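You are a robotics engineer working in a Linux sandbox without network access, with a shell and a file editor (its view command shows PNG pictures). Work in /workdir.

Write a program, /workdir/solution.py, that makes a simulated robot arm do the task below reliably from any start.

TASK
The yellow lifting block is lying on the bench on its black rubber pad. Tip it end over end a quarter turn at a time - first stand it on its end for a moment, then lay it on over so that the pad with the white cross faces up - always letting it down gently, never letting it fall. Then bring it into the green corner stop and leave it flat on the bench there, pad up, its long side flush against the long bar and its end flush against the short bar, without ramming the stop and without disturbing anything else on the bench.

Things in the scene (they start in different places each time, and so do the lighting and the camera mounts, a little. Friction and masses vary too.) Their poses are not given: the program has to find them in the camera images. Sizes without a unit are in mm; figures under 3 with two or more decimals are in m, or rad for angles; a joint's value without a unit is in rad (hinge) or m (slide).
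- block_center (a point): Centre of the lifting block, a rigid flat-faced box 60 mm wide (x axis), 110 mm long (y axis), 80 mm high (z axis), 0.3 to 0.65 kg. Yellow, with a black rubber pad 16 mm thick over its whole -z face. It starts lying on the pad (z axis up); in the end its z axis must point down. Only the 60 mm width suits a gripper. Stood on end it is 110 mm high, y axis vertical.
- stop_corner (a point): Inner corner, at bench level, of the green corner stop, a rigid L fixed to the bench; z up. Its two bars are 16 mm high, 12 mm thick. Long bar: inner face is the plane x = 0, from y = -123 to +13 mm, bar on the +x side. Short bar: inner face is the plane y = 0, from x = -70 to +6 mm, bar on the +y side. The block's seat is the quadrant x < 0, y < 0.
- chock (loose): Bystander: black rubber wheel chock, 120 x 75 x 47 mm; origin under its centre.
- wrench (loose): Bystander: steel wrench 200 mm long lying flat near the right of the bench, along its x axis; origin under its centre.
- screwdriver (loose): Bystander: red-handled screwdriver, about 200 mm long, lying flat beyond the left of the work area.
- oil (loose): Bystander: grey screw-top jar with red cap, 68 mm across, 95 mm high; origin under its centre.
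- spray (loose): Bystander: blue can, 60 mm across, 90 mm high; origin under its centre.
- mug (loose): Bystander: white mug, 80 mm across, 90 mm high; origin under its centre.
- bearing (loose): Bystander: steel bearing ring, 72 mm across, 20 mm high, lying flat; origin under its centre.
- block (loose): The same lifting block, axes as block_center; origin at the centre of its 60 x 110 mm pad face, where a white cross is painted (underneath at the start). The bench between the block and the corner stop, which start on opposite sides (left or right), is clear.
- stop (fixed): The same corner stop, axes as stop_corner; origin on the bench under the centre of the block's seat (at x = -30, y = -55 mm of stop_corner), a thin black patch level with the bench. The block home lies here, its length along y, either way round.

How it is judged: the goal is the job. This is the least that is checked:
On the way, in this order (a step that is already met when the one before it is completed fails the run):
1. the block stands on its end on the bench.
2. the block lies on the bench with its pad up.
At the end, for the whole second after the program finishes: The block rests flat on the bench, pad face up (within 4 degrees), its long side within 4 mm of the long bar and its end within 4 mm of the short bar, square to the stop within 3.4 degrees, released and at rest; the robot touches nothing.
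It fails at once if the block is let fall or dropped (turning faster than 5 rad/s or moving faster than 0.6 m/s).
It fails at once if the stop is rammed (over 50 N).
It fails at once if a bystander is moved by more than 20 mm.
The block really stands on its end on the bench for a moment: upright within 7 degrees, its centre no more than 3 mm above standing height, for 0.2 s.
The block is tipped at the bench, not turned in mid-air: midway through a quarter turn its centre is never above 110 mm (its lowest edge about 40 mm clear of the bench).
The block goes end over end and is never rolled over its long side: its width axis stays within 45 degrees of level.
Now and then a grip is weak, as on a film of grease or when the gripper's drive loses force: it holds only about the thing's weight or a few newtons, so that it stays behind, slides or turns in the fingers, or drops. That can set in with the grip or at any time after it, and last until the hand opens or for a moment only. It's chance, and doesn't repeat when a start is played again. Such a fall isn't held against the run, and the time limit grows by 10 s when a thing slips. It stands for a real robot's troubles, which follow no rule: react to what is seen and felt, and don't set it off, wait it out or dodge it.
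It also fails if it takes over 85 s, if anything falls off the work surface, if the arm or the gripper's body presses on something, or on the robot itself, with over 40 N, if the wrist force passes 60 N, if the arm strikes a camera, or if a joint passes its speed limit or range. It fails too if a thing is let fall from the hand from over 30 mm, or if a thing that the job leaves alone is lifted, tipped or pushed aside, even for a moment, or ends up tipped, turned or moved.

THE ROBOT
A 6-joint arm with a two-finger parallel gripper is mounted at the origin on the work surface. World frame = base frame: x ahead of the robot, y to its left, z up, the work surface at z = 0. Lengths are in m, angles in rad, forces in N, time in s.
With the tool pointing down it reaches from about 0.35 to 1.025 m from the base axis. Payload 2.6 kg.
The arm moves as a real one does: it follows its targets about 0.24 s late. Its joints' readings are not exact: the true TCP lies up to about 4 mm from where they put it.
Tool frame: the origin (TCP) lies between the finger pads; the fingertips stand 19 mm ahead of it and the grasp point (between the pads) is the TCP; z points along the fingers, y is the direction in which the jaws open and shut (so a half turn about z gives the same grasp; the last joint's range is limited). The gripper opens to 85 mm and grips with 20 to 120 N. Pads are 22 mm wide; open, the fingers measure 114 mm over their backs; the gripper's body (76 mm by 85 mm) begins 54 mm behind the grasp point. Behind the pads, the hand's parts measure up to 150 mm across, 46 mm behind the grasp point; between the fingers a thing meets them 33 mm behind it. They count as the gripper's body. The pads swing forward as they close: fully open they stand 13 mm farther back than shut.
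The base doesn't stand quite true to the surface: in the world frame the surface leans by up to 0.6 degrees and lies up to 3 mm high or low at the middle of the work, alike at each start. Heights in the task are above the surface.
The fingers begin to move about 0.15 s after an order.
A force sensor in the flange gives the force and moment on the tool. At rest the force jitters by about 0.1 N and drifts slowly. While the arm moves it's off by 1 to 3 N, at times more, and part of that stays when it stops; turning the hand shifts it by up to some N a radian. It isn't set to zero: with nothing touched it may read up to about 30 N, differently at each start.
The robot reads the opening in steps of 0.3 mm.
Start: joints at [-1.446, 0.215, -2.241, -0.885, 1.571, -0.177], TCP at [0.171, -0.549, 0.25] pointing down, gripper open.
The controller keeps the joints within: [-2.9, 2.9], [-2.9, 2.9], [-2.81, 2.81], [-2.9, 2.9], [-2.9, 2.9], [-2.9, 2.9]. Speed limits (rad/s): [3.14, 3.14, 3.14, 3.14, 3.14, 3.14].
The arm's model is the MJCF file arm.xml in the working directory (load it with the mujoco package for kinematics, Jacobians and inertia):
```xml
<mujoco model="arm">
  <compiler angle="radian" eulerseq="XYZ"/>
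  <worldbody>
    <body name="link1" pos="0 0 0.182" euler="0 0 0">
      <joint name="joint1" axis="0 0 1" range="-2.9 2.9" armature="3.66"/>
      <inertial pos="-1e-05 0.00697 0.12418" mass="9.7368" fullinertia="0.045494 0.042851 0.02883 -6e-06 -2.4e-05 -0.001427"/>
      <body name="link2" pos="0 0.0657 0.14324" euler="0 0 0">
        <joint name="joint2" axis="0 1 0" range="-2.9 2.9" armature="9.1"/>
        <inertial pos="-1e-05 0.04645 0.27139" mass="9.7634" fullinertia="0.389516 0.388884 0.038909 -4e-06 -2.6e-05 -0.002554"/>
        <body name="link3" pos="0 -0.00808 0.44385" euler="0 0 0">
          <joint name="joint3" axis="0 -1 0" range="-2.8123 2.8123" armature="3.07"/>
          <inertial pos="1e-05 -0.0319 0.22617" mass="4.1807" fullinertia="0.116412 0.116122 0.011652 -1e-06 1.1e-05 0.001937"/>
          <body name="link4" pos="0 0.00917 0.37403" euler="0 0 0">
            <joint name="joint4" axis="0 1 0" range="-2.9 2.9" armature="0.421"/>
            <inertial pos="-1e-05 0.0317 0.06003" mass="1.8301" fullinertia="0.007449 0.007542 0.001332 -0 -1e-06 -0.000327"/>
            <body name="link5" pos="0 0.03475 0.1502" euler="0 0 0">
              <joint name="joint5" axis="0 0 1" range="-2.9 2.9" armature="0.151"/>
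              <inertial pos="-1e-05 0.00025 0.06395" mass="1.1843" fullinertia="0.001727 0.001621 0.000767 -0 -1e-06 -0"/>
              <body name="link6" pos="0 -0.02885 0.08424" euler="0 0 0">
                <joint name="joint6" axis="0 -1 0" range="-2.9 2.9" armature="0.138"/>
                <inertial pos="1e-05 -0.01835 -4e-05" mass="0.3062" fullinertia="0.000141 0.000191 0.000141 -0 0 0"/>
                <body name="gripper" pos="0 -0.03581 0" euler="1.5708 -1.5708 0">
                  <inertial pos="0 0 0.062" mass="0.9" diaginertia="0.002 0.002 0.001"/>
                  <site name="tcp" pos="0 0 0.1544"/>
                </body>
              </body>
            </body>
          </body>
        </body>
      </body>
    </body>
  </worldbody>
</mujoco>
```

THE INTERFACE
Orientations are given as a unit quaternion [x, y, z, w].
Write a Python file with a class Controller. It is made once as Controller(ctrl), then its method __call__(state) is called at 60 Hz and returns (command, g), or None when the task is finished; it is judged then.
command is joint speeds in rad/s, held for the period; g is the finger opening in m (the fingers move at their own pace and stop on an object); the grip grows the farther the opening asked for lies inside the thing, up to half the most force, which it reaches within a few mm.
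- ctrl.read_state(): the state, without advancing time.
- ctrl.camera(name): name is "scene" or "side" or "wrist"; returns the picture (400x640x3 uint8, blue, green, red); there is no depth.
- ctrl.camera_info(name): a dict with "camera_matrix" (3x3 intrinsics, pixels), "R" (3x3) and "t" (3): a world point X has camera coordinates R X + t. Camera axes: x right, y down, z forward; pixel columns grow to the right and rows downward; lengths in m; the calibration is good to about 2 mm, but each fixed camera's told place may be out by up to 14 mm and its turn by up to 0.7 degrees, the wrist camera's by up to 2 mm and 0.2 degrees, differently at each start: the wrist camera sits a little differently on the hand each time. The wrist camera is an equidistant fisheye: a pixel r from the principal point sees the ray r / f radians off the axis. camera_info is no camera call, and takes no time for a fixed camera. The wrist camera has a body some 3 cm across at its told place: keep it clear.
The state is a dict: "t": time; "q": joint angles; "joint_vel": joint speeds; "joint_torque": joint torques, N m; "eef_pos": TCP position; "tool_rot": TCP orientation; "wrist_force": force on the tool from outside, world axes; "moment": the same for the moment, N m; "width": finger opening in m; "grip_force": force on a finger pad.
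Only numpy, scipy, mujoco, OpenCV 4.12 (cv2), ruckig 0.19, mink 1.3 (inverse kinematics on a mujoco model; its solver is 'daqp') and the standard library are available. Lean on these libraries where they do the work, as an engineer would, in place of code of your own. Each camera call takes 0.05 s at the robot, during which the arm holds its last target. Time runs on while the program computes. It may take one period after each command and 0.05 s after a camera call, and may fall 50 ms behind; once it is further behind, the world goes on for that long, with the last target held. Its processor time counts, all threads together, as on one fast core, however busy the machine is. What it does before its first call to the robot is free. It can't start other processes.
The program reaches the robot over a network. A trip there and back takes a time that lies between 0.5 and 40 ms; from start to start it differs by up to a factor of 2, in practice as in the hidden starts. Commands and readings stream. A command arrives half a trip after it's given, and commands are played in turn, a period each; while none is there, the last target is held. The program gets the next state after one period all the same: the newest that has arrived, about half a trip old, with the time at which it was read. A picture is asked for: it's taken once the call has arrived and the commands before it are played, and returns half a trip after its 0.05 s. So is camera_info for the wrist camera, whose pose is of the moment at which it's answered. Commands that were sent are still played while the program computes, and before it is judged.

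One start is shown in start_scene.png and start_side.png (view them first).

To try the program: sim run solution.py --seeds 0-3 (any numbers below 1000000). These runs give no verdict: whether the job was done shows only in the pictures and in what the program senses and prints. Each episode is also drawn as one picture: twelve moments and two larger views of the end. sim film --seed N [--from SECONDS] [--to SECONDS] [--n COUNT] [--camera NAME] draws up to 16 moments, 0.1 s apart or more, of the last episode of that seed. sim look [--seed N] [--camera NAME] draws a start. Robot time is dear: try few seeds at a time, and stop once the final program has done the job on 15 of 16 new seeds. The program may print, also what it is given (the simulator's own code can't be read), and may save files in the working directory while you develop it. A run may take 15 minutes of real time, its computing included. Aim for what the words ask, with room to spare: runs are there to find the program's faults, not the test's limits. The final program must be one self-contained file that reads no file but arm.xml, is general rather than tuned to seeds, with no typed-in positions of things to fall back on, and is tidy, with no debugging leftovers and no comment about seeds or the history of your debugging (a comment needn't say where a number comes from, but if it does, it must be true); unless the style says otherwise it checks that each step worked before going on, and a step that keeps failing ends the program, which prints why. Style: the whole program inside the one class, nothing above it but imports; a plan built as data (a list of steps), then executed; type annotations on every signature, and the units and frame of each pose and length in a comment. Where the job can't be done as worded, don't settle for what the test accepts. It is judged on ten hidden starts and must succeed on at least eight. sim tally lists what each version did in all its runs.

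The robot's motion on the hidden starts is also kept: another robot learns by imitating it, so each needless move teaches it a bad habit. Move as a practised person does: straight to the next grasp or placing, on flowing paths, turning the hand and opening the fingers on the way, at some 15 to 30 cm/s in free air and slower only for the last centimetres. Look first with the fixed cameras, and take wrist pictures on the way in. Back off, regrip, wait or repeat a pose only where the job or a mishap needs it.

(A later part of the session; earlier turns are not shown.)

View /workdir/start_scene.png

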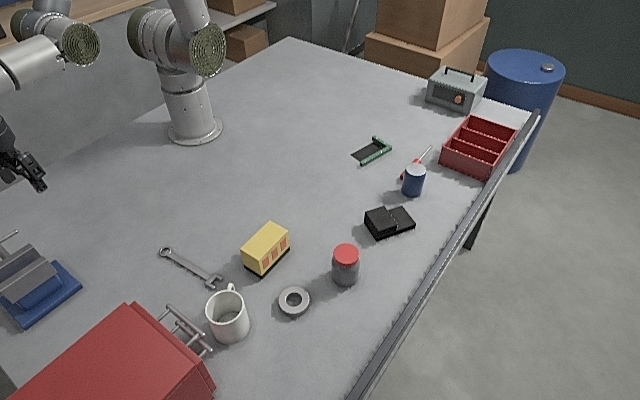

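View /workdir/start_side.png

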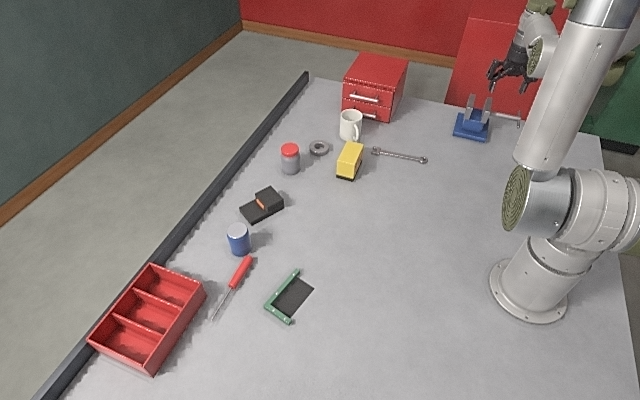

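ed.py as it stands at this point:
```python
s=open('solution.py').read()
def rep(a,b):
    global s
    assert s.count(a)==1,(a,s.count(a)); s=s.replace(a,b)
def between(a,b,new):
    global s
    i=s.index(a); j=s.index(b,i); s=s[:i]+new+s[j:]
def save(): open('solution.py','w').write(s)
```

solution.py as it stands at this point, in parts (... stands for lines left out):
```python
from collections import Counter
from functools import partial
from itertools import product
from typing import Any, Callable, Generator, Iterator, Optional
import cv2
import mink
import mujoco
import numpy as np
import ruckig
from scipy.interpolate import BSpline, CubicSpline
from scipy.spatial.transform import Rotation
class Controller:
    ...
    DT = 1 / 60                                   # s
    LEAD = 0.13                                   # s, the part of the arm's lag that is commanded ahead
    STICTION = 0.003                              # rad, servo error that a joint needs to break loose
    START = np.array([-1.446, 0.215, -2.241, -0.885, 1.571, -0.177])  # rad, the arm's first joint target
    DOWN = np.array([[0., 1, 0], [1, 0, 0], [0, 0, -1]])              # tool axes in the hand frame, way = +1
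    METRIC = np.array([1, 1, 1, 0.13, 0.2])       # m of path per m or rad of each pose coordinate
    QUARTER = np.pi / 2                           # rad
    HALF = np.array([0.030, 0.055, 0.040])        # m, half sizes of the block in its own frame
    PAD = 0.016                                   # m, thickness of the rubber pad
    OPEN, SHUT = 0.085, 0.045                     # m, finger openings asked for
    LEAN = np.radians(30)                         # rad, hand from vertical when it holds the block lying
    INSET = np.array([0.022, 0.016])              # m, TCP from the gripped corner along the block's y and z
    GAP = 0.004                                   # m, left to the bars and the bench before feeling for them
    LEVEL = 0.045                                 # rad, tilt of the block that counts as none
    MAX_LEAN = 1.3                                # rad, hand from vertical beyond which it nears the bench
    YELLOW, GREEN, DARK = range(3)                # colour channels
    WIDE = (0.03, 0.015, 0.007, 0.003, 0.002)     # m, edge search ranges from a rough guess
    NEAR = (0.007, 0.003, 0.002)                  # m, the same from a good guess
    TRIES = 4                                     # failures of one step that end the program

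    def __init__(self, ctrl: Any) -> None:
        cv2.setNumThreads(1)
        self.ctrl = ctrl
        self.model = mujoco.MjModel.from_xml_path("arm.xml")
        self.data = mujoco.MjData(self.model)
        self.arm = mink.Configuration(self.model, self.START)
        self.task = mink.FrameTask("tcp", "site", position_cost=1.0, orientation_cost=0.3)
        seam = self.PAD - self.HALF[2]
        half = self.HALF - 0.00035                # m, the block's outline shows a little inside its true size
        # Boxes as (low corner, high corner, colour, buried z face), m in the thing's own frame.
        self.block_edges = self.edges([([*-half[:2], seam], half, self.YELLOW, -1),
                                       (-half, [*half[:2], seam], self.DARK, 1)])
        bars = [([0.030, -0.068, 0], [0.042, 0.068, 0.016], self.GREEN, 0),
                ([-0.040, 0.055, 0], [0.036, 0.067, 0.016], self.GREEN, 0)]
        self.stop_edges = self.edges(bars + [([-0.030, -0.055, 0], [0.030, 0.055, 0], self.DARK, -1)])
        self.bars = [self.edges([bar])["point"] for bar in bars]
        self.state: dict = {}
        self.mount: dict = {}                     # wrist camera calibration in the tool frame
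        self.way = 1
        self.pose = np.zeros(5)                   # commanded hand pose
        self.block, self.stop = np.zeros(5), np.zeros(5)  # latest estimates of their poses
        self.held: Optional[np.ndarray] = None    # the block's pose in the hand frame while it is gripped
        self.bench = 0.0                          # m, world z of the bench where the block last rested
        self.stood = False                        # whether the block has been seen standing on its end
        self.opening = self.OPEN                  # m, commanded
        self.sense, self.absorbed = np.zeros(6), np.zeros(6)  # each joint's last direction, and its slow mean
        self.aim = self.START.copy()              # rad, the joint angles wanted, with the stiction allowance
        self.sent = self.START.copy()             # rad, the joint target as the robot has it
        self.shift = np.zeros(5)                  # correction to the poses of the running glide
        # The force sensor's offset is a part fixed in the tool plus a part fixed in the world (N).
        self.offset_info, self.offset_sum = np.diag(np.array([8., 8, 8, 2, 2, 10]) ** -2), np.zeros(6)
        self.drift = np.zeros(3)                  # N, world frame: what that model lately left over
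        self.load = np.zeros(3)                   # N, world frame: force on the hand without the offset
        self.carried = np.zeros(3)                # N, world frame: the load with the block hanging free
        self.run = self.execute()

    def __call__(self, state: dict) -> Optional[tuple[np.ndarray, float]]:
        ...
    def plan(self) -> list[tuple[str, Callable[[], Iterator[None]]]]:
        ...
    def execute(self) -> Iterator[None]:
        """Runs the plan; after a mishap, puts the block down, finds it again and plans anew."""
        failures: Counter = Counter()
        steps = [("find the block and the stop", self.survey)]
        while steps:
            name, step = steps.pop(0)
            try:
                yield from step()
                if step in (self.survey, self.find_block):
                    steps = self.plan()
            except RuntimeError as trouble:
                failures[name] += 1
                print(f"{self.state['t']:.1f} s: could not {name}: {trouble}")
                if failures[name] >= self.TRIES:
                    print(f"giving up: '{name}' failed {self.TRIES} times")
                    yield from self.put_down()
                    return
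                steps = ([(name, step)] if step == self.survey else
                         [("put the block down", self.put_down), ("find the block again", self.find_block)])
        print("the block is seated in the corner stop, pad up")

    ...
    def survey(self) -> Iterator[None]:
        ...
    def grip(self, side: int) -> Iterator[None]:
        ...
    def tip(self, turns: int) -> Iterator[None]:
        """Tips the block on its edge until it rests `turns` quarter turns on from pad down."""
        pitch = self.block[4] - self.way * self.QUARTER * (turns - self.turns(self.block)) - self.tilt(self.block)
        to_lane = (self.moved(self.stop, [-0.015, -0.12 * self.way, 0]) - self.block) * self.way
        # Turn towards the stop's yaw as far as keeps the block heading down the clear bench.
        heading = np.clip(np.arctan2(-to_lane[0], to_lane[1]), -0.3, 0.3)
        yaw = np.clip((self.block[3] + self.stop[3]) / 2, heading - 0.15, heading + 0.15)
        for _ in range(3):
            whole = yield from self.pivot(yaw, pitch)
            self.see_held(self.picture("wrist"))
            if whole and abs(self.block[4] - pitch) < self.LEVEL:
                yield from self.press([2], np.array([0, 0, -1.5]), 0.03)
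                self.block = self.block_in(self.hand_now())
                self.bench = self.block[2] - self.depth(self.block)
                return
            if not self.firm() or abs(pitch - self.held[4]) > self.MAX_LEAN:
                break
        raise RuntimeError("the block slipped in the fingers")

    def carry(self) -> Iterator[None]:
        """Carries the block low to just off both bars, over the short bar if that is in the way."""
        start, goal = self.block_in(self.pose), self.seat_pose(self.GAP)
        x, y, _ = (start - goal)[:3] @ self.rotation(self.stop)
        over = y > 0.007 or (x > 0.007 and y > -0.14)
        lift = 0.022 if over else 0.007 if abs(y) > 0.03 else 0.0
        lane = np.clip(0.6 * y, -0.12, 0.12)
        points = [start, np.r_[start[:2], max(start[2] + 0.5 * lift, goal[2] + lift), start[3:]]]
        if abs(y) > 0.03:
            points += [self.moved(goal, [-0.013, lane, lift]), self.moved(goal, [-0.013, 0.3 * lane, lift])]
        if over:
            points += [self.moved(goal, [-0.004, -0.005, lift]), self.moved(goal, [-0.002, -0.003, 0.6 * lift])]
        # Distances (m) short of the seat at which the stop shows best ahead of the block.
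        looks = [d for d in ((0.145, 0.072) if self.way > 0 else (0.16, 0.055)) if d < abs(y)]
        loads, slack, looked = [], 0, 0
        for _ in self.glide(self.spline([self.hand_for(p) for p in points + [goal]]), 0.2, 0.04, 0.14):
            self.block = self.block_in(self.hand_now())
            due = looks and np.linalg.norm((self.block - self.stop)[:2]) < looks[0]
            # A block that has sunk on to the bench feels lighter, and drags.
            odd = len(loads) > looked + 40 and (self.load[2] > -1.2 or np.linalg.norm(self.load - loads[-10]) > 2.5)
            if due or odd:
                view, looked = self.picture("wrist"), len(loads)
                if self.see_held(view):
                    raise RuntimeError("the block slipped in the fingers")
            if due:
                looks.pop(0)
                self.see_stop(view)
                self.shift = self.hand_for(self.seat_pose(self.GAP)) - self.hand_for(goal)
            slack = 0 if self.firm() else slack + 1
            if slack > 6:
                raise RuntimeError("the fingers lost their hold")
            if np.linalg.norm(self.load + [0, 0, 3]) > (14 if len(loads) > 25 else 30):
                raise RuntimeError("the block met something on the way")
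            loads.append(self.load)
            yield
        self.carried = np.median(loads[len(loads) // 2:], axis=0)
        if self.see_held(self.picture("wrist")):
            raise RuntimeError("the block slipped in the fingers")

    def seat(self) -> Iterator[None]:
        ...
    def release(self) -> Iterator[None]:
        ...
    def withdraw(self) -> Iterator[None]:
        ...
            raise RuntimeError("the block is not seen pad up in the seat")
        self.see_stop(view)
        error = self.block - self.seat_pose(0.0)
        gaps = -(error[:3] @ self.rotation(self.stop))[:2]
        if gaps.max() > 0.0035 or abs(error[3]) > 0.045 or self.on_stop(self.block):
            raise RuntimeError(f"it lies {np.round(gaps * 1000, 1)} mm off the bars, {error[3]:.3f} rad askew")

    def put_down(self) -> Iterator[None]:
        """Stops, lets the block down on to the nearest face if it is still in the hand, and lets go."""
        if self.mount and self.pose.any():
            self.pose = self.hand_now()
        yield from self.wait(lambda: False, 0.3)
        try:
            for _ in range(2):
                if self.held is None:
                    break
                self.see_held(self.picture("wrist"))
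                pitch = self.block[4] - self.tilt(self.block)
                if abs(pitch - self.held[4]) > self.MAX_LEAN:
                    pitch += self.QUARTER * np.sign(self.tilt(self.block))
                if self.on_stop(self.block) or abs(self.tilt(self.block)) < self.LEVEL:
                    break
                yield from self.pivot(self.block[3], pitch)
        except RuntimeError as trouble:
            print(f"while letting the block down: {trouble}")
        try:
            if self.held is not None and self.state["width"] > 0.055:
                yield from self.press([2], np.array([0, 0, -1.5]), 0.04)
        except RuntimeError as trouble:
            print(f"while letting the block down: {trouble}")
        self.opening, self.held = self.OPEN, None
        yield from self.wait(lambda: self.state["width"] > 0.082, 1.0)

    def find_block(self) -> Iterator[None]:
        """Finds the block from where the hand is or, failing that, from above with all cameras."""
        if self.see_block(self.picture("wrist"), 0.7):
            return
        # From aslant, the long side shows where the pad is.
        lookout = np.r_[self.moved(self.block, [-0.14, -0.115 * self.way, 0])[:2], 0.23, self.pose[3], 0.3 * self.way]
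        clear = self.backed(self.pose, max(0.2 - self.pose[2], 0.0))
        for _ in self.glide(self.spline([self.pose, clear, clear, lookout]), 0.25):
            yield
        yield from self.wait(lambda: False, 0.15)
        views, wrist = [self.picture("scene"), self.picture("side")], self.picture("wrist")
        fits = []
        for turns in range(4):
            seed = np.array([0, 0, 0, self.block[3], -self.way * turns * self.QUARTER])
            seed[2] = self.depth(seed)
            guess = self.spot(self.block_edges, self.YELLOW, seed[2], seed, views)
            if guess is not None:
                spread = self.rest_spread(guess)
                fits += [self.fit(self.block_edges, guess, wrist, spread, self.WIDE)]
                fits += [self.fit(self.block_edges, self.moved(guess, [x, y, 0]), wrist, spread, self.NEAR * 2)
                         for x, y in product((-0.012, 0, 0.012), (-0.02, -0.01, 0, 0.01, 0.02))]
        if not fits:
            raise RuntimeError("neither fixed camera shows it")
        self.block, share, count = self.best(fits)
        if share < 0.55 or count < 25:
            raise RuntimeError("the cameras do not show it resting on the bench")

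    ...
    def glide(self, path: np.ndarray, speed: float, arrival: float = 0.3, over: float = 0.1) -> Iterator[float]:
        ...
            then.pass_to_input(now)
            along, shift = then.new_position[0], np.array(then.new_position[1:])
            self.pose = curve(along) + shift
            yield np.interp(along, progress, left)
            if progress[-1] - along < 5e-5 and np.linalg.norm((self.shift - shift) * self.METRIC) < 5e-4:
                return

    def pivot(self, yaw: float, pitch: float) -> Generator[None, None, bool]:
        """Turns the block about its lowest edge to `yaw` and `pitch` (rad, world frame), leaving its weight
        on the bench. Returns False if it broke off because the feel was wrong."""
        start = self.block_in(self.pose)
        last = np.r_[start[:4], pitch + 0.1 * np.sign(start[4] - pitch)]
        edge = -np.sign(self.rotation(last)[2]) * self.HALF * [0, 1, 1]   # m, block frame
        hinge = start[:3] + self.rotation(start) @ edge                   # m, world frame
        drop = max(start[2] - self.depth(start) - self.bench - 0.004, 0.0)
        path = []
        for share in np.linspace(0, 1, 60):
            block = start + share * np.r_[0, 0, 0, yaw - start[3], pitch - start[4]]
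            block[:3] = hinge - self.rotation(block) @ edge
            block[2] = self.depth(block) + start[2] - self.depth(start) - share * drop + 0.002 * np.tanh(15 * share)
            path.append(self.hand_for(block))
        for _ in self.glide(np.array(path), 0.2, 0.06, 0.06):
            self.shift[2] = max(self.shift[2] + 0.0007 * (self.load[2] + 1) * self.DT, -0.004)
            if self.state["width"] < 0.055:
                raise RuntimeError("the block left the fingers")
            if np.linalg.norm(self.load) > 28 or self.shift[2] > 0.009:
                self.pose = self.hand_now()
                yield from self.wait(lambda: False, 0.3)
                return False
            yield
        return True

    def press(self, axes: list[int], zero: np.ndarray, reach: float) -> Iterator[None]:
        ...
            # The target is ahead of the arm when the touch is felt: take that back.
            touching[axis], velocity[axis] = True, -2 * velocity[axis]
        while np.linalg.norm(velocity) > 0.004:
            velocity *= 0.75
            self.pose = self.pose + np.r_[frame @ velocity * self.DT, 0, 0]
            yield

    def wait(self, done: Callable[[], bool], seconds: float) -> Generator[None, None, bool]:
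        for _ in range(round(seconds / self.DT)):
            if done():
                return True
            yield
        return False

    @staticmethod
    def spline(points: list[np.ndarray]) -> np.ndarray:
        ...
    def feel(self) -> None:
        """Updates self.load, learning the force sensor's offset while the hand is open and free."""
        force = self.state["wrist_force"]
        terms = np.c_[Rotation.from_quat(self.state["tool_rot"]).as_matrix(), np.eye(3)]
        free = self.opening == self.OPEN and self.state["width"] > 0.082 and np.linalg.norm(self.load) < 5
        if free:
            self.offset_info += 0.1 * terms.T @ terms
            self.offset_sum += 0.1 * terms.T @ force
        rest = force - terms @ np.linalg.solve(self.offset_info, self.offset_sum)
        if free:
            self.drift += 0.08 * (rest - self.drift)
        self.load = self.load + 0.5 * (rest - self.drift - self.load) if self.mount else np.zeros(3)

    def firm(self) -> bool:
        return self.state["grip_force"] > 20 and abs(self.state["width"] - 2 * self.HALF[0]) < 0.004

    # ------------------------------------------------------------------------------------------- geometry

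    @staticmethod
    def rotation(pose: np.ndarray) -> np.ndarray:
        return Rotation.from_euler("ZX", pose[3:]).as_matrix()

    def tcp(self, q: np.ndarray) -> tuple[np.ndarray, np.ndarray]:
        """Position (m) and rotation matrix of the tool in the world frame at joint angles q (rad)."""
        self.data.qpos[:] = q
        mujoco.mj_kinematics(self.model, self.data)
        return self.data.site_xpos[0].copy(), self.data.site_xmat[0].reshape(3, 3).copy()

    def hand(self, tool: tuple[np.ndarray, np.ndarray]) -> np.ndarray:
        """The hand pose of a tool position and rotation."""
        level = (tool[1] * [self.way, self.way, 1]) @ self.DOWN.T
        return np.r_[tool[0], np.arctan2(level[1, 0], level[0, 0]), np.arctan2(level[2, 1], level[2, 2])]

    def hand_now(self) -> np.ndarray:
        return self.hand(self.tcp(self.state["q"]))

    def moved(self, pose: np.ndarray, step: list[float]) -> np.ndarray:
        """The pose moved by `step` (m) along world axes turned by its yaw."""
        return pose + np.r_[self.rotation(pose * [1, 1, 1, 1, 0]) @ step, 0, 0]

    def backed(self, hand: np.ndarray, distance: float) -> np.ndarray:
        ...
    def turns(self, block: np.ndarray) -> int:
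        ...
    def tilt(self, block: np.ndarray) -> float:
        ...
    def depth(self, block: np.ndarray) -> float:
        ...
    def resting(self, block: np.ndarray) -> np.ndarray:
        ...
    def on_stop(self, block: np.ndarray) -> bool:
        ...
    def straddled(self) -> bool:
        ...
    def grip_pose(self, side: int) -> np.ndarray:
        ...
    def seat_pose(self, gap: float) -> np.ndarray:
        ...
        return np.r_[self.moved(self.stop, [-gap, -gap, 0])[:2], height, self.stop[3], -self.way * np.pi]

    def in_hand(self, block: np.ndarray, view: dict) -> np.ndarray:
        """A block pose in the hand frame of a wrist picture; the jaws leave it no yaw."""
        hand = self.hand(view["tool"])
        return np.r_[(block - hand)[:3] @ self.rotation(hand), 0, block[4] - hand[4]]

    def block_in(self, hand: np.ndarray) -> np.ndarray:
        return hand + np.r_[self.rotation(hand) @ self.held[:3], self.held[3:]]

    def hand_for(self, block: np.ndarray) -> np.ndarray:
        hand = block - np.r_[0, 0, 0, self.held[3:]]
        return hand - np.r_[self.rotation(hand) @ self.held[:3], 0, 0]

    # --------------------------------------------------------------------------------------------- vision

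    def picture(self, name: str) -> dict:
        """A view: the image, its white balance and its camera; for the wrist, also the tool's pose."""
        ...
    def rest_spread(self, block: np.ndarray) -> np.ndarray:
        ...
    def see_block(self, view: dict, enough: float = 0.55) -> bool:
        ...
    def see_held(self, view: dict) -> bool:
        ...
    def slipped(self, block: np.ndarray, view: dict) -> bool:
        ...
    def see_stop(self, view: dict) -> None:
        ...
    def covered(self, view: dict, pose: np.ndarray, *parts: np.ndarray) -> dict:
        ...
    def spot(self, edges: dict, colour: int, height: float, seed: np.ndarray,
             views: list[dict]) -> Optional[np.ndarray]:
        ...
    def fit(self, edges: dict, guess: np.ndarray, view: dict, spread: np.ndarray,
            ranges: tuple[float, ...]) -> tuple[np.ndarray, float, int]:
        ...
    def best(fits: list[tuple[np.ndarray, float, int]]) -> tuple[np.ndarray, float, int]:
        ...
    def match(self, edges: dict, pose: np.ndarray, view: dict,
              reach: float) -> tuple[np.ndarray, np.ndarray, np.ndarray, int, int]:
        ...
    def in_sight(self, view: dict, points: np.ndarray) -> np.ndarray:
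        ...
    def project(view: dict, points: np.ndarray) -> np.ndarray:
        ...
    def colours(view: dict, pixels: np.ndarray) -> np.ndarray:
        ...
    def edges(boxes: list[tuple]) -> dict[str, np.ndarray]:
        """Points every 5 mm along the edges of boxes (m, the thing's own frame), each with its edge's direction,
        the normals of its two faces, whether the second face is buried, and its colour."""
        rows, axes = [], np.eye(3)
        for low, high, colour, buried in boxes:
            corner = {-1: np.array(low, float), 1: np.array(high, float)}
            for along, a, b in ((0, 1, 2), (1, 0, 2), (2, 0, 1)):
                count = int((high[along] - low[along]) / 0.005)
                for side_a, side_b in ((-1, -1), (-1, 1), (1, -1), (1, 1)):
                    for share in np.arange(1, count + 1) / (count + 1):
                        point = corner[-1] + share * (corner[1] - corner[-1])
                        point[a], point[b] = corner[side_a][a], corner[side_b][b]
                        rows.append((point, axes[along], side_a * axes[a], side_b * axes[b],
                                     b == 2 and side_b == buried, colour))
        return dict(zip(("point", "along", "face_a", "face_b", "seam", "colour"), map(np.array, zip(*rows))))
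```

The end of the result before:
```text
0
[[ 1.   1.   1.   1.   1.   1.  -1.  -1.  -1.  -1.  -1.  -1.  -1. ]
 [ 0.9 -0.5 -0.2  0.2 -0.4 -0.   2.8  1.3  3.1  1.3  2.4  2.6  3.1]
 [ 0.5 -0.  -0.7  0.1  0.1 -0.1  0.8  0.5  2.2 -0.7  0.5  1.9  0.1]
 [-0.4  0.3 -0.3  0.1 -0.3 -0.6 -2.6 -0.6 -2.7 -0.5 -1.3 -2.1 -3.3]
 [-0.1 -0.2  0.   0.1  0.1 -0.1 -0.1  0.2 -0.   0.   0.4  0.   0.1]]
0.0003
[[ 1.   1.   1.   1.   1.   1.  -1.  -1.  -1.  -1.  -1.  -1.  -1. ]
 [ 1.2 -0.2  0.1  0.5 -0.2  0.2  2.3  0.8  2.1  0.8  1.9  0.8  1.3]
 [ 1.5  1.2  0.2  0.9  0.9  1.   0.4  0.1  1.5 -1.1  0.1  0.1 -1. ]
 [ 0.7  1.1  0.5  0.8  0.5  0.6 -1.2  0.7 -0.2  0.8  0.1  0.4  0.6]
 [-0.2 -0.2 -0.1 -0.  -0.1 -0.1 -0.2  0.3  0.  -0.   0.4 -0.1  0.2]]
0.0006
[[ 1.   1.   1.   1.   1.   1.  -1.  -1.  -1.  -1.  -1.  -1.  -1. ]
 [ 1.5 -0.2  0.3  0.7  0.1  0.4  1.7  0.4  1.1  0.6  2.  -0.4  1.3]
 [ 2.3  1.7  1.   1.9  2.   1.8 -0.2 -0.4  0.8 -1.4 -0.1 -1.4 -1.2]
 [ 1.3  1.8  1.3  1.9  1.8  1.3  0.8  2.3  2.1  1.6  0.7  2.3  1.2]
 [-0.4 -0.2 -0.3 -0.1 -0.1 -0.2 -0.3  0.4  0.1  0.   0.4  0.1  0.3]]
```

```bash
cd /workdir; python -c "import ruckig;print(ruckig.RuckigError.__mro__)"; python - <<'E'
from ed import *
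between("        half = self.HALF - 0.00035","        bars = [",'''        # Boxes as (low corner, high corner, colour, buried z face), m in the thing's own frame.
        self.block_edges = self.edges([([*-self.HALF[:2], seam], self.HALF, self.YELLOW, -1),
                                       (-self.HALF, [*self.HALF[:2], seam], self.DARK, 1)])
''')
rep("            corner = {-1: np.array(low, float), 1: np.array(high, float)}\n","""            inset = 0.0003 if high[2] > low[2] else 0.0   # m, a solid's outline shows just inside its true size
            corner = {-1: np.add(low, inset), 1: np.subtract(high, inset)}
""")
rep("self.pose = np.zeros(5)                   # commanded hand pose","self.pose = self.hand(self.tcp(self.START))  # commanded hand pose")
rep("np.linalg.norm(self.load) < 5","np.linalg.norm(self.load) < 12")
rep(" if self.mount else np.zeros(3)","")
rep("0.23, self.pose[3], 0.3","0.23, self.block[3], 0.3")
rep("except RuntimeError as trouble:\n                failures","except (RuntimeError, ruckig.RuckigError) as trouble:\n                failures")
rep("MAX_LEAN = 1.3 ","MAX_LEAN = 1.25")
rep('''        start, goal = self.block_in(self.pose), self.seat_pose(self.GAP)
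''','''        start, goal = self.block_in(self.pose), self.seat_pose(self.GAP)
        if abs(self.hand_for(goal)[4] + self.way * self.LEAN) > 0.12:
            raise RuntimeError("it has turned in the fingers")
''')
between("    def put_down","    def find_block",'''    def put_down(self) -> Iterator[None]:
        """Stops, lets the block down if it is still in the hand, and lets go."""
        yield from self.halt()
        for step in (self.level, partial(self.press, [2], self.WEIGHTLESS + [0, 0, 4], 0.04)):
            try:
                if self.held is not None and self.state["width"] > 0.055:
                    yield from step()
            except RuntimeError as trouble:
                print(f"while letting the block down: {trouble}")
        self.opening, self.held = self.OPEN, None
        yield from self.wait(lambda: self.state["width"] > 0.082, 1.0)

    def level(self) -> Iterator[None]:
        """Turns a tilted block in the hand on to the nearest face that the hand can follow it to."""
        for _ in range(2):
            self.see_held(self.picture("wrist"))
            tilt = self.tilt(self.block)
            if self.on_stop(self.block) or abs(tilt) < self.LEVEL:
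                return
            # At the stop, the wrist camera hangs over the things beyond it and must stay high.
            limit = 0.7 if np.linalg.norm((self.block - self.stop)[:2]) < 0.1 else self.MAX_LEAN
            lean = self.block[4] - tilt - self.held[4]
            if abs(lean) > limit and abs(tilt) > 0.45:
                lean += self.QUARTER * np.sign(tilt)
            yield from self.pivot(self.block[3], self.held[4] + np.clip(lean, -limit, limit))

''')
rep("np.array([0, 0, -1.5]), 0.03)","self.WEIGHTLESS, 0.03)")
rep("    YELLOW, GREEN","    WEIGHTLESS = np.array([0, 0, -1.5])           # N, world frame: just short of the bench bearing the block\n    YELLOW, GREEN")
rep('''                self.pose = self.hand_now()
                yield from self.wait(lambda: False, 0.3)
                return False''','''                yield from self.halt()
                return False''')
rep("        yield from self.wait(lambda: False, 0.15)\n","")
rep("    def wait(",'''    def halt(self) -> Iterator[None]:
        """Stops the hand where it is now and lets it settle."""
        self.pose = self.hand_now()
        for _ in range(round(0.3 / self.DT)):
            yield

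    def wait(''')
import ed
ed.s=ed.s.replace("WEIGHTLESS","BORNE")
rep("BORNE = np.array([0, 0, -1.5])           #","BORNE = np.array([0, 0, -1.5])                #")
rep("just short of the bench bearing the block","load when the bench bears most of the block")
save()
E
sed -n 1,330p solution.py
```

```text
from collections import Counter
from functools import partial
from itertools import product
from typing import Any, Callable, Generator, Iterator, Optional

import cv2
import mink
import mujoco
import numpy as np
import ruckig
from scipy.interpolate import BSpline, CubicSpline
from scipy.spatial.transform import Rotation


class Controller:
    """Tips the block over twice on its edge, towards the corner stop, and seats it there.

    Units are m, rad, s and N throughout. A *pose* is [x, y, z, yaw, pitch] in the world frame: a turn by yaw
    about z, then by pitch about the thing's own x axis, which is level and points away from the robot.
      block: its centre; x is its width axis; pitch 0 is pad down.
      stop:  the centre of the seat at bench level, axes as stop_corner.
      hand:  the TCP; x is the jaw axis; pitch 0 points straight down, a positive pitch leans the wrist to -y.
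    `way` is +1 or -1: the sense along y from the block to the stop. The wrist camera rides on that side.
    Steps are generators that yield once a period and raise RuntimeError when their check fails.
    """

    DT = 1 / 60                                   # s
    LEAD = 0.13                                   # s, the part of the arm's lag that is commanded ahead
    STICTION = 0.003                              # rad, servo error that a joint needs to break loose
    START = np.array([-1.446, 0.215, -2.241, -0.885, 1.571, -0.177])  # rad, the arm's first joint target
    DOWN = np.array([[0., 1, 0], [1, 0, 0], [0, 0, -1]])              # tool axes in the hand frame, way = +1
    METRIC = np.array([1, 1, 1, 0.13, 0.2])       # m of path per m or rad of each pose coordinate
    QUARTER = np.pi / 2                           # rad
    HALF = np.array([0.030, 0.055, 0.040])        # m, half sizes of the block in its own frame
    PAD = 0.016                                   # m, thickness of the rubber pad
    OPEN, SHUT = 0.085, 0.045                     # m, finger openings asked for
    LEAN = np.radians(30)                         # rad, hand from vertical when it holds the block lying
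    INSET = np.array([0.022, 0.016])              # m, TCP from the gripped corner along the block's y and z
    GAP = 0.004                                   # m, left to the bars and the bench before feeling for them
    LEVEL = 0.045                                 # rad, tilt of the block that counts as none
    MAX_LEAN = 1.25                               # rad, hand from vertical beyond which it nears the bench
    BORNE = np.array([0, 0, -1.5])                # N, world frame: load when the bench bears most of the block
    YELLOW, GREEN, DARK = range(3)                # colour channels
    WIDE = (0.03, 0.015, 0.007, 0.003, 0.002)     # m, edge search ranges from a rough guess
    NEAR = (0.007, 0.003, 0.002)                  # m, the same from a good guess
    TRIES = 4                                     # failures of one step that end the program

    def __init__(self, ctrl: Any) -> None:
        cv2.setNumThreads(1)
        self.ctrl = ctrl
        self.model = mujoco.MjModel.from_xml_path("arm.xml")
        self.data = mujoco.MjData(self.model)
        self.arm = mink.Configuration(self.model, self.START)
        self.task = mink.FrameTask("tcp", "site", position_cost=1.0, orientation_cost=0.3)
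        seam = self.PAD - self.HALF[2]
        # Boxes as (low corner, high corner, colour, buried z face), m in the thing's own frame.
        self.block_edges = self.edges([([*-self.HALF[:2], seam], self.HALF, self.YELLOW, -1),
                                       (-self.HALF, [*self.HALF[:2], seam], self.DARK, 1)])
        bars = [([0.030, -0.068, 0], [0.042, 0.068, 0.016], self.GREEN, 0),
                ([-0.040, 0.055, 0], [0.036, 0.067, 0.016], self.GREEN, 0)]
        self.stop_edges = self.edges(bars + [([-0.030, -0.055, 0], [0.030, 0.055, 0], self.DARK, -1)])
        self.bars = [self.edges([bar])["point"] for bar in bars]
        self.state: dict = {}
        self.mount: dict = {}                     # wrist camera calibration in the tool frame
        self.way = 1
        self.pose = self.hand(self.tcp(self.START))  # commanded hand pose
        self.block, self.stop = np.zeros(5), np.zeros(5)  # latest estimates of their poses
        self.held: Optional[np.ndarray] = None    # the block's pose in the hand frame while it is gripped
        self.bench = 0.0                          # m, world z of the bench where the block last rested
        self.stood = False                        # whether the block has been seen standing on its end
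        self.opening = self.OPEN                  # m, commanded
        self.sense, self.absorbed = np.zeros(6), np.zeros(6)  # each joint's last direction, and its slow mean
        self.aim = self.START.copy()              # rad, the joint angles wanted, with the stiction allowance
        self.sent = self.START.copy()             # rad, the joint target as the robot has it
        self.shift = np.zeros(5)                  # correction to the poses of the running glide
        # The force sensor's offset is a part fixed in the tool plus a part fixed in the world (N).
        self.offset_info, self.offset_sum = np.diag(np.array([8., 8, 8, 2, 2, 10]) ** -2), np.zeros(6)
        self.drift = np.zeros(3)                  # N, world frame: what that model lately left over
        self.load = np.zeros(3)                   # N, world frame: force on the hand without the offset
        self.carried = np.zeros(3)                # N, world frame: the load with the block hanging free
        self.run = self.execute()

    def __call__(self, state: dict) -> Optional[tuple[np.ndarray, float]]:
        self.state = state
        self.feel()
        if next(self.run, True):
            return None
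        previous = self.arm.q
        turn = mink.SO3.from_matrix(self.rotation(self.pose) @ self.DOWN * [self.way, self.way, 1])
        self.task.set_target(mink.SE3.from_rotation_and_translation(turn, self.pose[:3]))
        for _ in range(2):
            self.arm.integrate_inplace(mink.solve_ik(self.arm, [self.task], 1.0, "daqp", 1e-6), 1.0)
        # A joint that reverses sticks until the servo's integrator catches up: push it through that.
        self.sense = np.clip(self.sense + (self.arm.q - previous) / 0.0008, -1, 1)
        self.absorbed += (self.sense - self.absorbed) * self.DT / 1.2
        step = 0.5 * (self.arm.q + self.STICTION * (self.sense - self.absorbed) - self.aim)
        self.aim += step
        command = (self.aim + self.LEAD * step / self.DT - self.sent) / self.DT
        command /= max(1.0, abs(command).max() / 2.5)
        self.sent += command * self.DT
        return command, self.opening

    # ------------------------------------------------------------------------------------------- the plan

    def plan(self) -> list[tuple[str, Callable[[], Iterator[None]]]]:
        """The steps that are left, from the way the block now lies."""
        turns = self.turns(self.block)
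        route = [2] if turns % 2 else [] if turns == 2 and self.stood else [1, 2]
        steps, side = [], -1
        for goal in route:
            side = goal - turns
            verb = "stand the block on its end" if goal == 1 else "lay the block pad up"
            steps += [(f"grip to {verb}", partial(self.grip, -side)),
                      (verb, partial(self.tip, goal)),
                      ("let go", self.release)]
            turns = goal
        steps = steps[:-1] if side > 0 else steps + [("grip to carry the block", partial(self.grip, 1))]
        return steps + [("carry the block to the stop", self.carry),
                        ("seat the block", self.seat),
                        ("let go", self.release),
                        ("withdraw and check the seat", self.withdraw)]

    def execute(self) -> Iterator[None]:
        """Runs the plan; after a mishap, puts the block down, finds it again and plans anew."""
        failures: Counter = Counter()
        steps = [("find the block and the stop", self.survey)]
        while steps:
            name, step = steps.pop(0)
            try:
                yield from step()
                if step in (self.survey, self.find_block):
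                    steps = self.plan()
            except (RuntimeError, ruckig.RuckigError) as trouble:
                failures[name] += 1
                print(f"{self.state['t']:.1f} s: could not {name}: {trouble}")
                if failures[name] >= self.TRIES:
                    print(f"giving up: '{name}' failed {self.TRIES} times")
                    yield from self.put_down()
                    return
                steps = ([(name, step)] if step == self.survey else
                         [("put the block down", self.put_down), ("find the block again", self.find_block)])
        print("the block is seated in the corner stop, pad up")

    # ---------------------------------------------------------------------------------------------- steps

    def survey(self) -> Iterator[None]:
        """Rough poses of the block and the stop from the fixed cameras."""
        views = [self.picture("scene"), self.picture("side")]
        info = self.ctrl.camera_info("wrist")
        position, rotation = self.tcp(self.ctrl.read_state()["q"])
        self.mount = info | {"R": info["R"] @ rotation, "t": info["t"] + info["R"] @ position}
        # Seeds: [origin from the colour's centroid in x and y, world z of the origin, yaw, pitch].
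        block = self.spot(self.block_edges, self.YELLOW, 0.048, np.array([0, 0, self.HALF[2], 0, 0]), views)
        stop = self.spot(self.stop_edges, self.GREEN, 0.008, np.array([-0.022, -0.02, 0, 0, 0]), views)
        if block is None or stop is None:
            raise RuntimeError(f"neither fixed camera shows the {'block' if block is None else 'stop'}")
        self.block, self.stop, self.way = block, stop, 1 if stop[1] > block[1] else -1
        self.pose = self.hand(self.tcp(self.START))
        yield

    def grip(self, side: int) -> Iterator[None]:
        """Grips the block's top corner on the side towards the stop (+1) or away from it (-1)."""
        goal = self.grip_pose(side)
        if self.straddled():
            # Swing the open fingers over the block's top.
            swing = abs(goal[4] - self.pose[4])
            points = [self.pose, (self.pose + goal) / 2 + [0, 0, 0.02 * swing, 0, 0], goal]
            looks, arrival = [0.09] if swing > 1 else [], 0.2
        else:
            # Come in from above, clear of the robot's base, and take pictures on the way down.
            above = self.pose[2] - goal[2]
            entry = self.backed(goal, np.clip(above, 0.12, 0.17))
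            middle = (self.pose + entry) / 2 if above > 0.07 else self.backed(self.pose, 0.14 - above)
            middle[:2] *= max(1.0, 0.5 / np.linalg.norm(middle[:2]))
            points = [self.pose, middle, entry, self.backed(goal, 0.07), goal]
            looks, arrival = [0.115, 0.065], 0.1
        for left in self.glide(self.spline(points), 0.3, arrival, 0.3):
            if looks and left < looks[0]:
                looks.pop(0)
                if not self.see_block(self.picture("wrist")) and not looks:
                    raise RuntimeError("the block is not where it was expected")
                self.shift = self.grip_pose(side) - goal
            if left < 0.001:
                self.opening = self.SHUT
            if np.linalg.norm(self.load) > 15:
                raise RuntimeError("the hand met something on the way")
            yield
        self.opening = self.SHUT
        if not (yield from self.wait(self.firm, 1.0)):
            raise RuntimeError("the fingers have no firm hold of the block")
        view = self.picture("wrist")
        if not self.see_block(view):
            raise RuntimeError("the block is not seen in the hand")
        self.held = self.in_hand(self.block, view)
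        self.bench = 0.0 if self.on_stop(self.block) else self.block[2] - self.depth(self.block)
        self.stood |= self.turns(self.block) % 2 == 1
        if self.turns(self.block):
            self.see_stop(view)

    def tip(self, turns: int) -> Iterator[None]:
        """Tips the block on its edge until it rests `turns` quarter turns on from pad down."""
        pitch = self.block[4] - self.way * self.QUARTER * (turns - self.turns(self.block)) - self.tilt(self.block)
        to_lane = (self.moved(self.stop, [-0.015, -0.12 * self.way, 0]) - self.block) * self.way
        # Turn towards the stop's yaw as far as keeps the block heading down the clear bench.
        heading = np.clip(np.arctan2(-to_lane[0], to_lane[1]), -0.3, 0.3)
        yaw = np.clip((self.block[3] + self.stop[3]) / 2, heading - 0.15, heading + 0.15)
        for _ in range(3):
            whole = yield from self.pivot(yaw, pitch)
            self.see_held(self.picture("wrist"))
            if whole and abs(self.block[4] - pitch) < self.LEVEL:
                yield from self.press([2], self.BORNE, 0.03)
                self.block = self.block_in(self.hand_now())
                self.bench = self.block[2] - self.depth(self.block)
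                return
            if not self.firm() or abs(pitch - self.held[4]) > self.MAX_LEAN:
                break
        raise RuntimeError("the block slipped in the fingers")

    def carry(self) -> Iterator[None]:
        """Carries the block low to just off both bars, over the short bar if that is in the way."""
        start, goal = self.block_in(self.pose), self.seat_pose(self.GAP)
        if abs(self.hand_for(goal)[4] + self.way * self.LEAN) > 0.12:
            raise RuntimeError("it has turned in the fingers")
        x, y, _ = (start - goal)[:3] @ self.rotation(self.stop)
        over = y > 0.007 or (x > 0.007 and y > -0.14)
        lift = 0.022 if over else 0.007 if abs(y) > 0.03 else 0.0
        lane = np.clip(0.6 * y, -0.12, 0.12)
        points = [start, np.r_[start[:2], max(start[2] + 0.5 * lift, goal[2] + lift), start[3:]]]
        if abs(y) > 0.03:
            points += [self.moved(goal, [-0.013, lane, lift]), self.moved(goal, [-0.013, 0.3 * lane, lift])]
        if over:
            points += [self.moved(goal, [-0.004, -0.005, lift]), self.moved(goal, [-0.002, -0.003, 0.6 * lift])]
        # Distances (m) short of the seat at which the stop shows best ahead of the block.
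        looks = [d for d in ((0.145, 0.072) if self.way > 0 else (0.16, 0.055)) if d < abs(y)]
        loads, slack, looked = [], 0, 0
        for _ in self.glide(self.spline([self.hand_for(p) for p in points + [goal]]), 0.2, 0.04, 0.14):
            self.block = self.block_in(self.hand_now())
            due = looks and np.linalg.norm((self.block - self.stop)[:2]) < looks[0]
            # A block that has sunk on to the bench feels lighter, and drags.
            odd = len(loads) > looked + 40 and (self.load[2] > -1.2 or np.linalg.norm(self.load - loads[-10]) > 2.5)
            if due or odd:
                view, looked = self.picture("wrist"), len(loads)
                if self.see_held(view):
                    raise RuntimeError("the block slipped in the fingers")
            if due:
                looks.pop(0)
                self.see_stop(view)
                self.shift = self.hand_for(self.seat_pose(self.GAP)) - self.hand_for(goal)
            slack = 0 if self.firm() else slack + 1
            if slack > 6:
                raise RuntimeError("the fingers lost their hold")
            if np.linalg.norm(self.load + [0, 0, 3]) > (14 if len(loads) > 25 else 30):
                raise RuntimeError("the block met something on the way")
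            loads.append(self.load)
            yield
        self.carried = np.median(loads[len(loads) // 2:], axis=0)
        if self.see_held(self.picture("wrist")):
            raise RuntimeError("the block slipped in the fingers")

    def seat(self) -> Iterator[None]:
        """Feels the block against the short bar, then the long bar, then down on to the bench."""
        loads = []
        for _ in range(5):
            loads.append(self.load)
            yield
        zero = self.carried + np.clip(np.mean(loads, axis=0) - self.carried, -2, 2)
        yield from self.press([1, 0, 2], zero, 0.014)
        self.see_held(self.picture("wrist"))
        if abs(self.tilt(self.block)) > self.LEVEL:
            raise RuntimeError("the block turned in the fingers")

    def release(self) -> Iterator[None]:
        self.opening, self.held = self.OPEN, None
        if not (yield from self.wait(lambda: self.state["width"] > 0.068, 1.5)):
            raise RuntimeError("the fingers do not open")

    def withdraw(self) -> Iterator[None]:
        for _ in self.glide(self.spline([self.pose, self.backed(self.pose, 0.075)]), 0.25):
            yield
        view = self.picture("wrist")
        if not self.see_block(view):
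            raise RuntimeError("the block is not seen pad up in the seat")
        self.see_stop(view)
        error = self.block - self.seat_pose(0.0)
        gaps = -(error[:3] @ self.rotation(self.stop))[:2]
        if gaps.max() > 0.0035 or abs(error[3]) > 0.045 or self.on_stop(self.block):
            raise RuntimeError(f"it lies {np.round(gaps * 1000, 1)} mm off the bars, {error[3]:.3f} rad askew")

    def put_down(self) -> Iterator[None]:
        """Stops, lets the block down if it is still in the hand, and lets go."""
        yield from self.halt()
        for step in (self.level, partial(self.press, [2], self.BORNE + [0, 0, 4], 0.04)):
            try:
                if self.held is not None and self.state["width"] > 0.055:
                    yield from step()
            except RuntimeError as trouble:
                print(f"while letting the block down: {trouble}")
        self.opening, self.held = self.OPEN, None
        yield from self.wait(lambda: self.state["width"] > 0.082, 1.0)

    def level(self) -> Iterator[None]:
        """Turns a tilted block in the hand on to the nearest face that the hand can follow it to."""
        for _ in range(2):
            self.see_held(self.picture("wrist"))
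            tilt = self.tilt(self.block)
            if self.on_stop(self.block) or abs(tilt) < self.LEVEL:
                return
            # At the stop, the wrist camera hangs over the things beyond it and must stay high.
            limit = 0.7 if np.linalg.norm((self.block - self.stop)[:2]) < 0.1 else self.MAX_LEAN
            lean = self.block[4] - tilt - self.held[4]
            if abs(lean) > limit and abs(tilt) > 0.45:
                lean += self.QUARTER * np.sign(tilt)
            yield from self.pivot(self.block[3], self.held[4] + np.clip(lean, -limit, limit))

    def find_block(self) -> Iterator[None]:
        """Finds the block from where the hand is or, failing that, from above with all cameras."""
        if self.see_block(self.picture("wrist"), 0.7):
            return
        # From aslant, the long side shows where the pad is.
        lookout = np.r_[self.moved(self.block, [-0.14, -0.115 * self.way, 0])[:2], 0.23, self.block[3], 0.3 * self.way]
        clear = self.backed(self.pose, max(0.2 - self.pose[2], 0.0))
        for _ in self.glide(self.spline([self.pose, clear, clear, lookout]), 0.25):
            yield
        views, wrist = [self.picture("scene"), self.picture("side")], self.picture("wrist")
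        fits = []
        for turns in range(4):
            seed = np.array([0, 0, 0, self.block[3], -self.way * turns * self.QUARTER])
            seed[2] = self.depth(seed)
            guess = self.spot(self.block_edges, self.YELLOW, seed[2], seed, views)
            if guess is not None:
Traceback (most recent call last):
  File "<string>", line 1, in <module>
    import ruckig;print(ruckig.RuckigError.__mro__)
    ^^^^^^^^^^^^^
ImportError: libstdc++.so.6: cannot open shared object file: No such file or directory
```

```bash
cd /workdir; python -c "import cv2,numpy,ruckig;print(ruckig.RuckigError.__mro__)"; python - <<'E'
from ed import *
import ed,re
rep("        # Seeds: [origin from the colour's centroid in x and y, world z of the origin, yaw, pitch].\n","")
ed.s=re.sub(r'\bseed\b','centred',ed.s)
rep('        print("the block is seated in the corner stop, pad up")\n','')
rep('''        if gaps.max() > 0.0035 or abs(error[3]) > 0.045 or self.on_stop(self.block):
            raise RuntimeError(f"it lies {np.round(gaps * 1000, 1)} mm off the bars, {error[3]:.3f} rad askew")
''','''        seen = f"{gaps[0] * 1000:.1f} and {gaps[1] * 1000:.1f} mm off the bars, {np.degrees(error[3]):.1f} deg askew"
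        if gaps.max() > 0.0035 or abs(error[3]) > 0.045 or self.on_stop(self.block):
            raise RuntimeError(f"it lies {seen}")
        print(f"done: the block lies pad up in the stop, {seen}")
''')
rep('''    def release(self) -> Iterator[None]:
''','''    def release(self) -> Iterator[None]:
        """Opens the fingers and returns as soon as they are clear of the block."""
''')
rep('''    def withdraw(self) -> Iterator[None]:
''','''    def withdraw(self) -> Iterator[None]:
        """Lifts the hand clear and measures how the block lies in the stop."""
''')
rep('''-> Generator[None, None, bool]:
        for _ in range(round(seconds''','''-> Generator[None, None, bool]:
        """Holds still until `done`, at most for `seconds`; returns whether it came true."""
        for _ in range(round(seconds''')
rep('''    def block_in(self, hand: np.ndarray) -> np.ndarray:
''','''    def block_in(self, hand: np.ndarray) -> np.ndarray:
        """The gripped block's pose at a hand pose."""
''')
rep('''    def hand_for(self, block: np.ndarray) -> np.ndarray:
''','''    def hand_for(self, block: np.ndarray) -> np.ndarray:
        """The hand pose that puts the gripped block at a pose."""
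''')
rep('''    def hand_now(self) -> np.ndarray:
''','''    def hand_now(self) -> np.ndarray:
        """The hand pose by the newest joint readings."""
''')
rep('''    def rotation(pose: np.ndarray) -> np.ndarray:
''','''    def rotation(pose: np.ndarray) -> np.ndarray:
        """The axes of a pose, as columns in the world frame."""
''')
rep("        x, y, _ = (start - goal)[:3] @ self.rotation(self.stop)\n","        x, y, _ = (start - goal)[:3] @ self.rotation(self.stop)   # m, stop frame, as are the offsets below\n")
save()
E
. ./mk.sh; mk 1 "[('tip1',0.3,9,0.0601)]"; cat >> dev.py <<'E'
    def carry(self):
        if self.count['carry']==1:
            self.stood=False; raise RuntimeError('TEST')
        yield from super().carry()
E
sim run dev.py --seeds 12 | cut -c1-150; grep -n centred solution.py; awk 'length>120' solution.py
```

```text
(<class 'ruckig.RuckigError'>, <class 'Exception'>, <class 'BaseException'>, <class 'object'>)
seed 12: ran (36.88 s, 0.47 s of it while the program computed)
  peaks (forces smoothed over 0.04 s; joint_speed as a share of its limit): {'wrist_N': 21.92, 'joint_speed': 0.47}
  printed:
    3.81 grip1 block True [ 0.5465  0.2311  0.0435 -0.1861 -0.    ] [-0.0089  0.0073  0.0035 -0.014  -0.    ] 0.82 45
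    4.17 grip1 block True [ 0.5466  0.2325  0.0449 -0.1788  0.    ] [0.0001 0.0013 0.0014 0.0073 0.    ] 1.00 68
    5.29 grip1 block True [ 0.5471  0.2319  0.0428 -0.1853  0.    ] [ 0.0006 -0.0005 -0.0021 -0.0065  0.    ] 0.96 55
    7.88 tip1 held True [ 0.534   0.1532  0.0899 -0.1102  2.3348] [-0.0009  0.0315  0.0015  0.      0.7707] 0.53 26 shift 0.0017
    7.9 s: could not stand the block on its end: the block slipped in the fingers
    8.66 put_down1 block False [ 0.5185  0.1586  0.0578 -0.1197  1.5708] [-0.0155  0.0054 -0.0321 -0.0096 -0.764 ] 0.18 11
    11.13 put_down1 plan [ 0.5458  0.2345  0.0425 -0.1782  0.    ] (0.8015873015873016, 101)
    12.57 grip2 block True [ 0.5452  0.2339  0.0439 -0.181  -0.    ] [-0.0006 -0.0006  0.0015 -0.0028 -0.    ] 1.00 92
    12.93 grip2 block True [ 0.5454  0.234   0.0434 -0.1782 -0.    ] [ 0.0002  0.0001 -0.0006  0.0028  0.    ] 0.87 80
    14.05 grip2 block True [ 0.5454  0.2342  0.0431 -0.1778  0.    ] [ 0.      0.0002 -0.0002  0.0003  0.    ] 0.97 57
    16.63 tip2 held False [ 0.5317  0.1388  0.0574 -0.1058  1.5625] [ 0.0001  0.0001  0.0003  0.     -0.0033] 0.96 55 shift -0.0030
    17.13 tip2 press [2] [ 0.      0.     -0.0024] [-8.3673 -2.0334 12.1216]
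    18.97 grip3 block True [ 0.5334  0.1429  0.059  -0.1001  1.5708] [-0.      0.0026  0.0019  0.009  -0.0043] 0.80 51
    20.00 grip3 block True [ 0.5331  0.1439  0.0575 -0.0972  1.5708] [-0.0003  0.0011 -0.0014  0.0029 -0.    ] 0.86 56
    20.00 grip3 stop span 0.050 [ 0.5428 -0.2159 -0.0019 -0.2118  0.    ] [-0.0066 -0.0035 -0.0019 -0.0017  0.    ] 0.66 99
    22.59 tip3 held False [ 0.5264  0.0488  0.0431 -0.0649  3.1375] [-0.0002  0.      0.0002  0.     -0.0008] 0.77 50 shift -0.0015
    22.89 tip3 press [2] [ 0.      0.     -0.0006] [-12.8781  -5.1974  17.8558]
    22.9 s: could not carry the block to the stop: TEST
    23.24 put_down2 held False [ 0.5269  0.0489  0.0428 -0.0658  3.1445] [-0.0003  0.      0.0001  0.     -0.0015] 0.78 51 shift -0.0015
    23.24 put_down2 press [2] [0. 0. 0.] [-11.0027  -1.9854  15.8928]
    23.62 put_down2 block True [ 0.5269  0.0489  0.0424 -0.0731  3.1416] [-0.      0.     -0.0004 -0.0072 -0.0029] 0.82 69
    23.62 put_down2 plan [ 0.5269  0.0489  0.0424 -0.0731  3.1416] (0.8214285714285714, 69)
    24.19 grip4 block True [ 0.5259  0.0486  0.0429 -0.07    3.1416] [-0.0009 -0.0003  0.0005  0.0031  0.    ] 0.78 52
    24.19 grip4 stop span 0.050 [ 0.5428 -0.2159 -0.0019 -0.2118  0.    ] [0. 0. 0. 0. 0.] 0.00 0
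    26.77 tip4 held False [0.5263 0.1428 0.0576 0.0393 1.5753] [ 0.0005 -0.0003 -0.0005  0.     -0.0075] 0.85 57 shift -0.0015
    26.89 tip4 press [2] [0.     0.     0.0002] [-8.0326  2.5859  8.8528]
    27.71 grip5 block True [0.5271 0.1426 0.0574 0.045  1.5708] [-0.     -0.      0.0001  0.0042  0.0004] 0.86 57
    27.71 grip5 stop span 0.050 [ 0.5435 -0.2195 -0.0032 -0.2154  0.    ] [ 0.0007 -0.0036 -0.0014 -0.0036  0.    ] 0.66 99
    30.31 tip5 held False [ 0.5275  0.0466  0.0425 -0.0367  3.1365] [-0.0001  0.0002  0.0001  0.      0.0046] 0.79 52 shift -0.0015
    30.31 tip5 press [2] [0. 0. 0.] [-5.3243 -4.4726  7.5363]
    31.35 carry2 held False [ 0.5404 -0.0619  0.0689 -0.1557  3.1421] [-0.0002 -0.0001 -0.0001  0.     -0.0047] 0.77 51 shift 0.0000
    31.35 carry2 stop span 0.058 [ 0.5439 -0.212  -0.0018 -0.2153  0.    ] [0.0003 0.0074 0.0014 0.0002 0.    ] 0.81 70
    32.00 carry2 held False [ 0.5389 -0.1584  0.0683 -0.2147  3.1397] [-0.0001 -0.001  -0.0004  0.     -0.0202] 0.76 50 shift -0.0000
    32.00 carry2 stop span 0.050 [ 0.5425 -0.2127 -0.0014 -0.2225  0.    ] [-0.0014 -0.0007  0.0005 -0.0072  0.    ] 0.99 71
    33.20 carry2 held False [ 0.5388 -0.2145  0.046  -0.2228  3.1428] [-0.0002 -0.001  -0.0003  0.     -0.0179] 0.76 47 shift -0.0000
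    34.20 seat1 press [1, 0, 2] [0.0034 0.0015 0.0002] [-12.1069  -0.86     2.0938]
    34.25 seat1 held False [ 0.5403 -0.2133  0.0451 -0.2206  3.1418] [-0.0003 -0.001  -0.0002  0.     -0.0136] 0.75 46 shift -0.0000
    35.43 withdraw1 block True [ 0.5397 -0.2136  0.0416 -0.2235  3.1416] [-0.0006 -0.0003 -0.0035 -0.0029 -0.0002] 0.96 112
    END way -1 gaps [2.4596 1.5074 0.7757] yaw deg -0.06 fit 0.96 112
    35.43 withdraw1 stop span 0.050 [ 0.5425 -0.2127 -0.0014 -0.2225  0.    ] [-0.0005  0.0008  0.0002  0.0009 -0.    ] 1.00 13
    done: the block lies pad up in the stop, 2.5 and 1.5 mm off the bars, -0.1 deg askew
    data/r_ccc3.pkl
seed 12 drawn, picture: /workdir/pics/film_42_12.png
1 run
329:            centred = np.array([0, 0, 0, self.block[3], -self.way * turns * self.QUARTER])
330:            centred[2] = self.depth(centred)
331:            guess = self.spot(self.block_edges, self.YELLOW, centred[2], centred, views)
622:    def spot(self, edges: dict, colour: int, height: float, centred: np.ndarray,
625:        `centred` is its pose if that patch were centred over the world's origin."""
635:            fits = [self.fit(edges, centred + np.r_[centre[:2], 0, yaw, 0], view, spread, (0.025, 0.015, 0.007, 0.005))
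```

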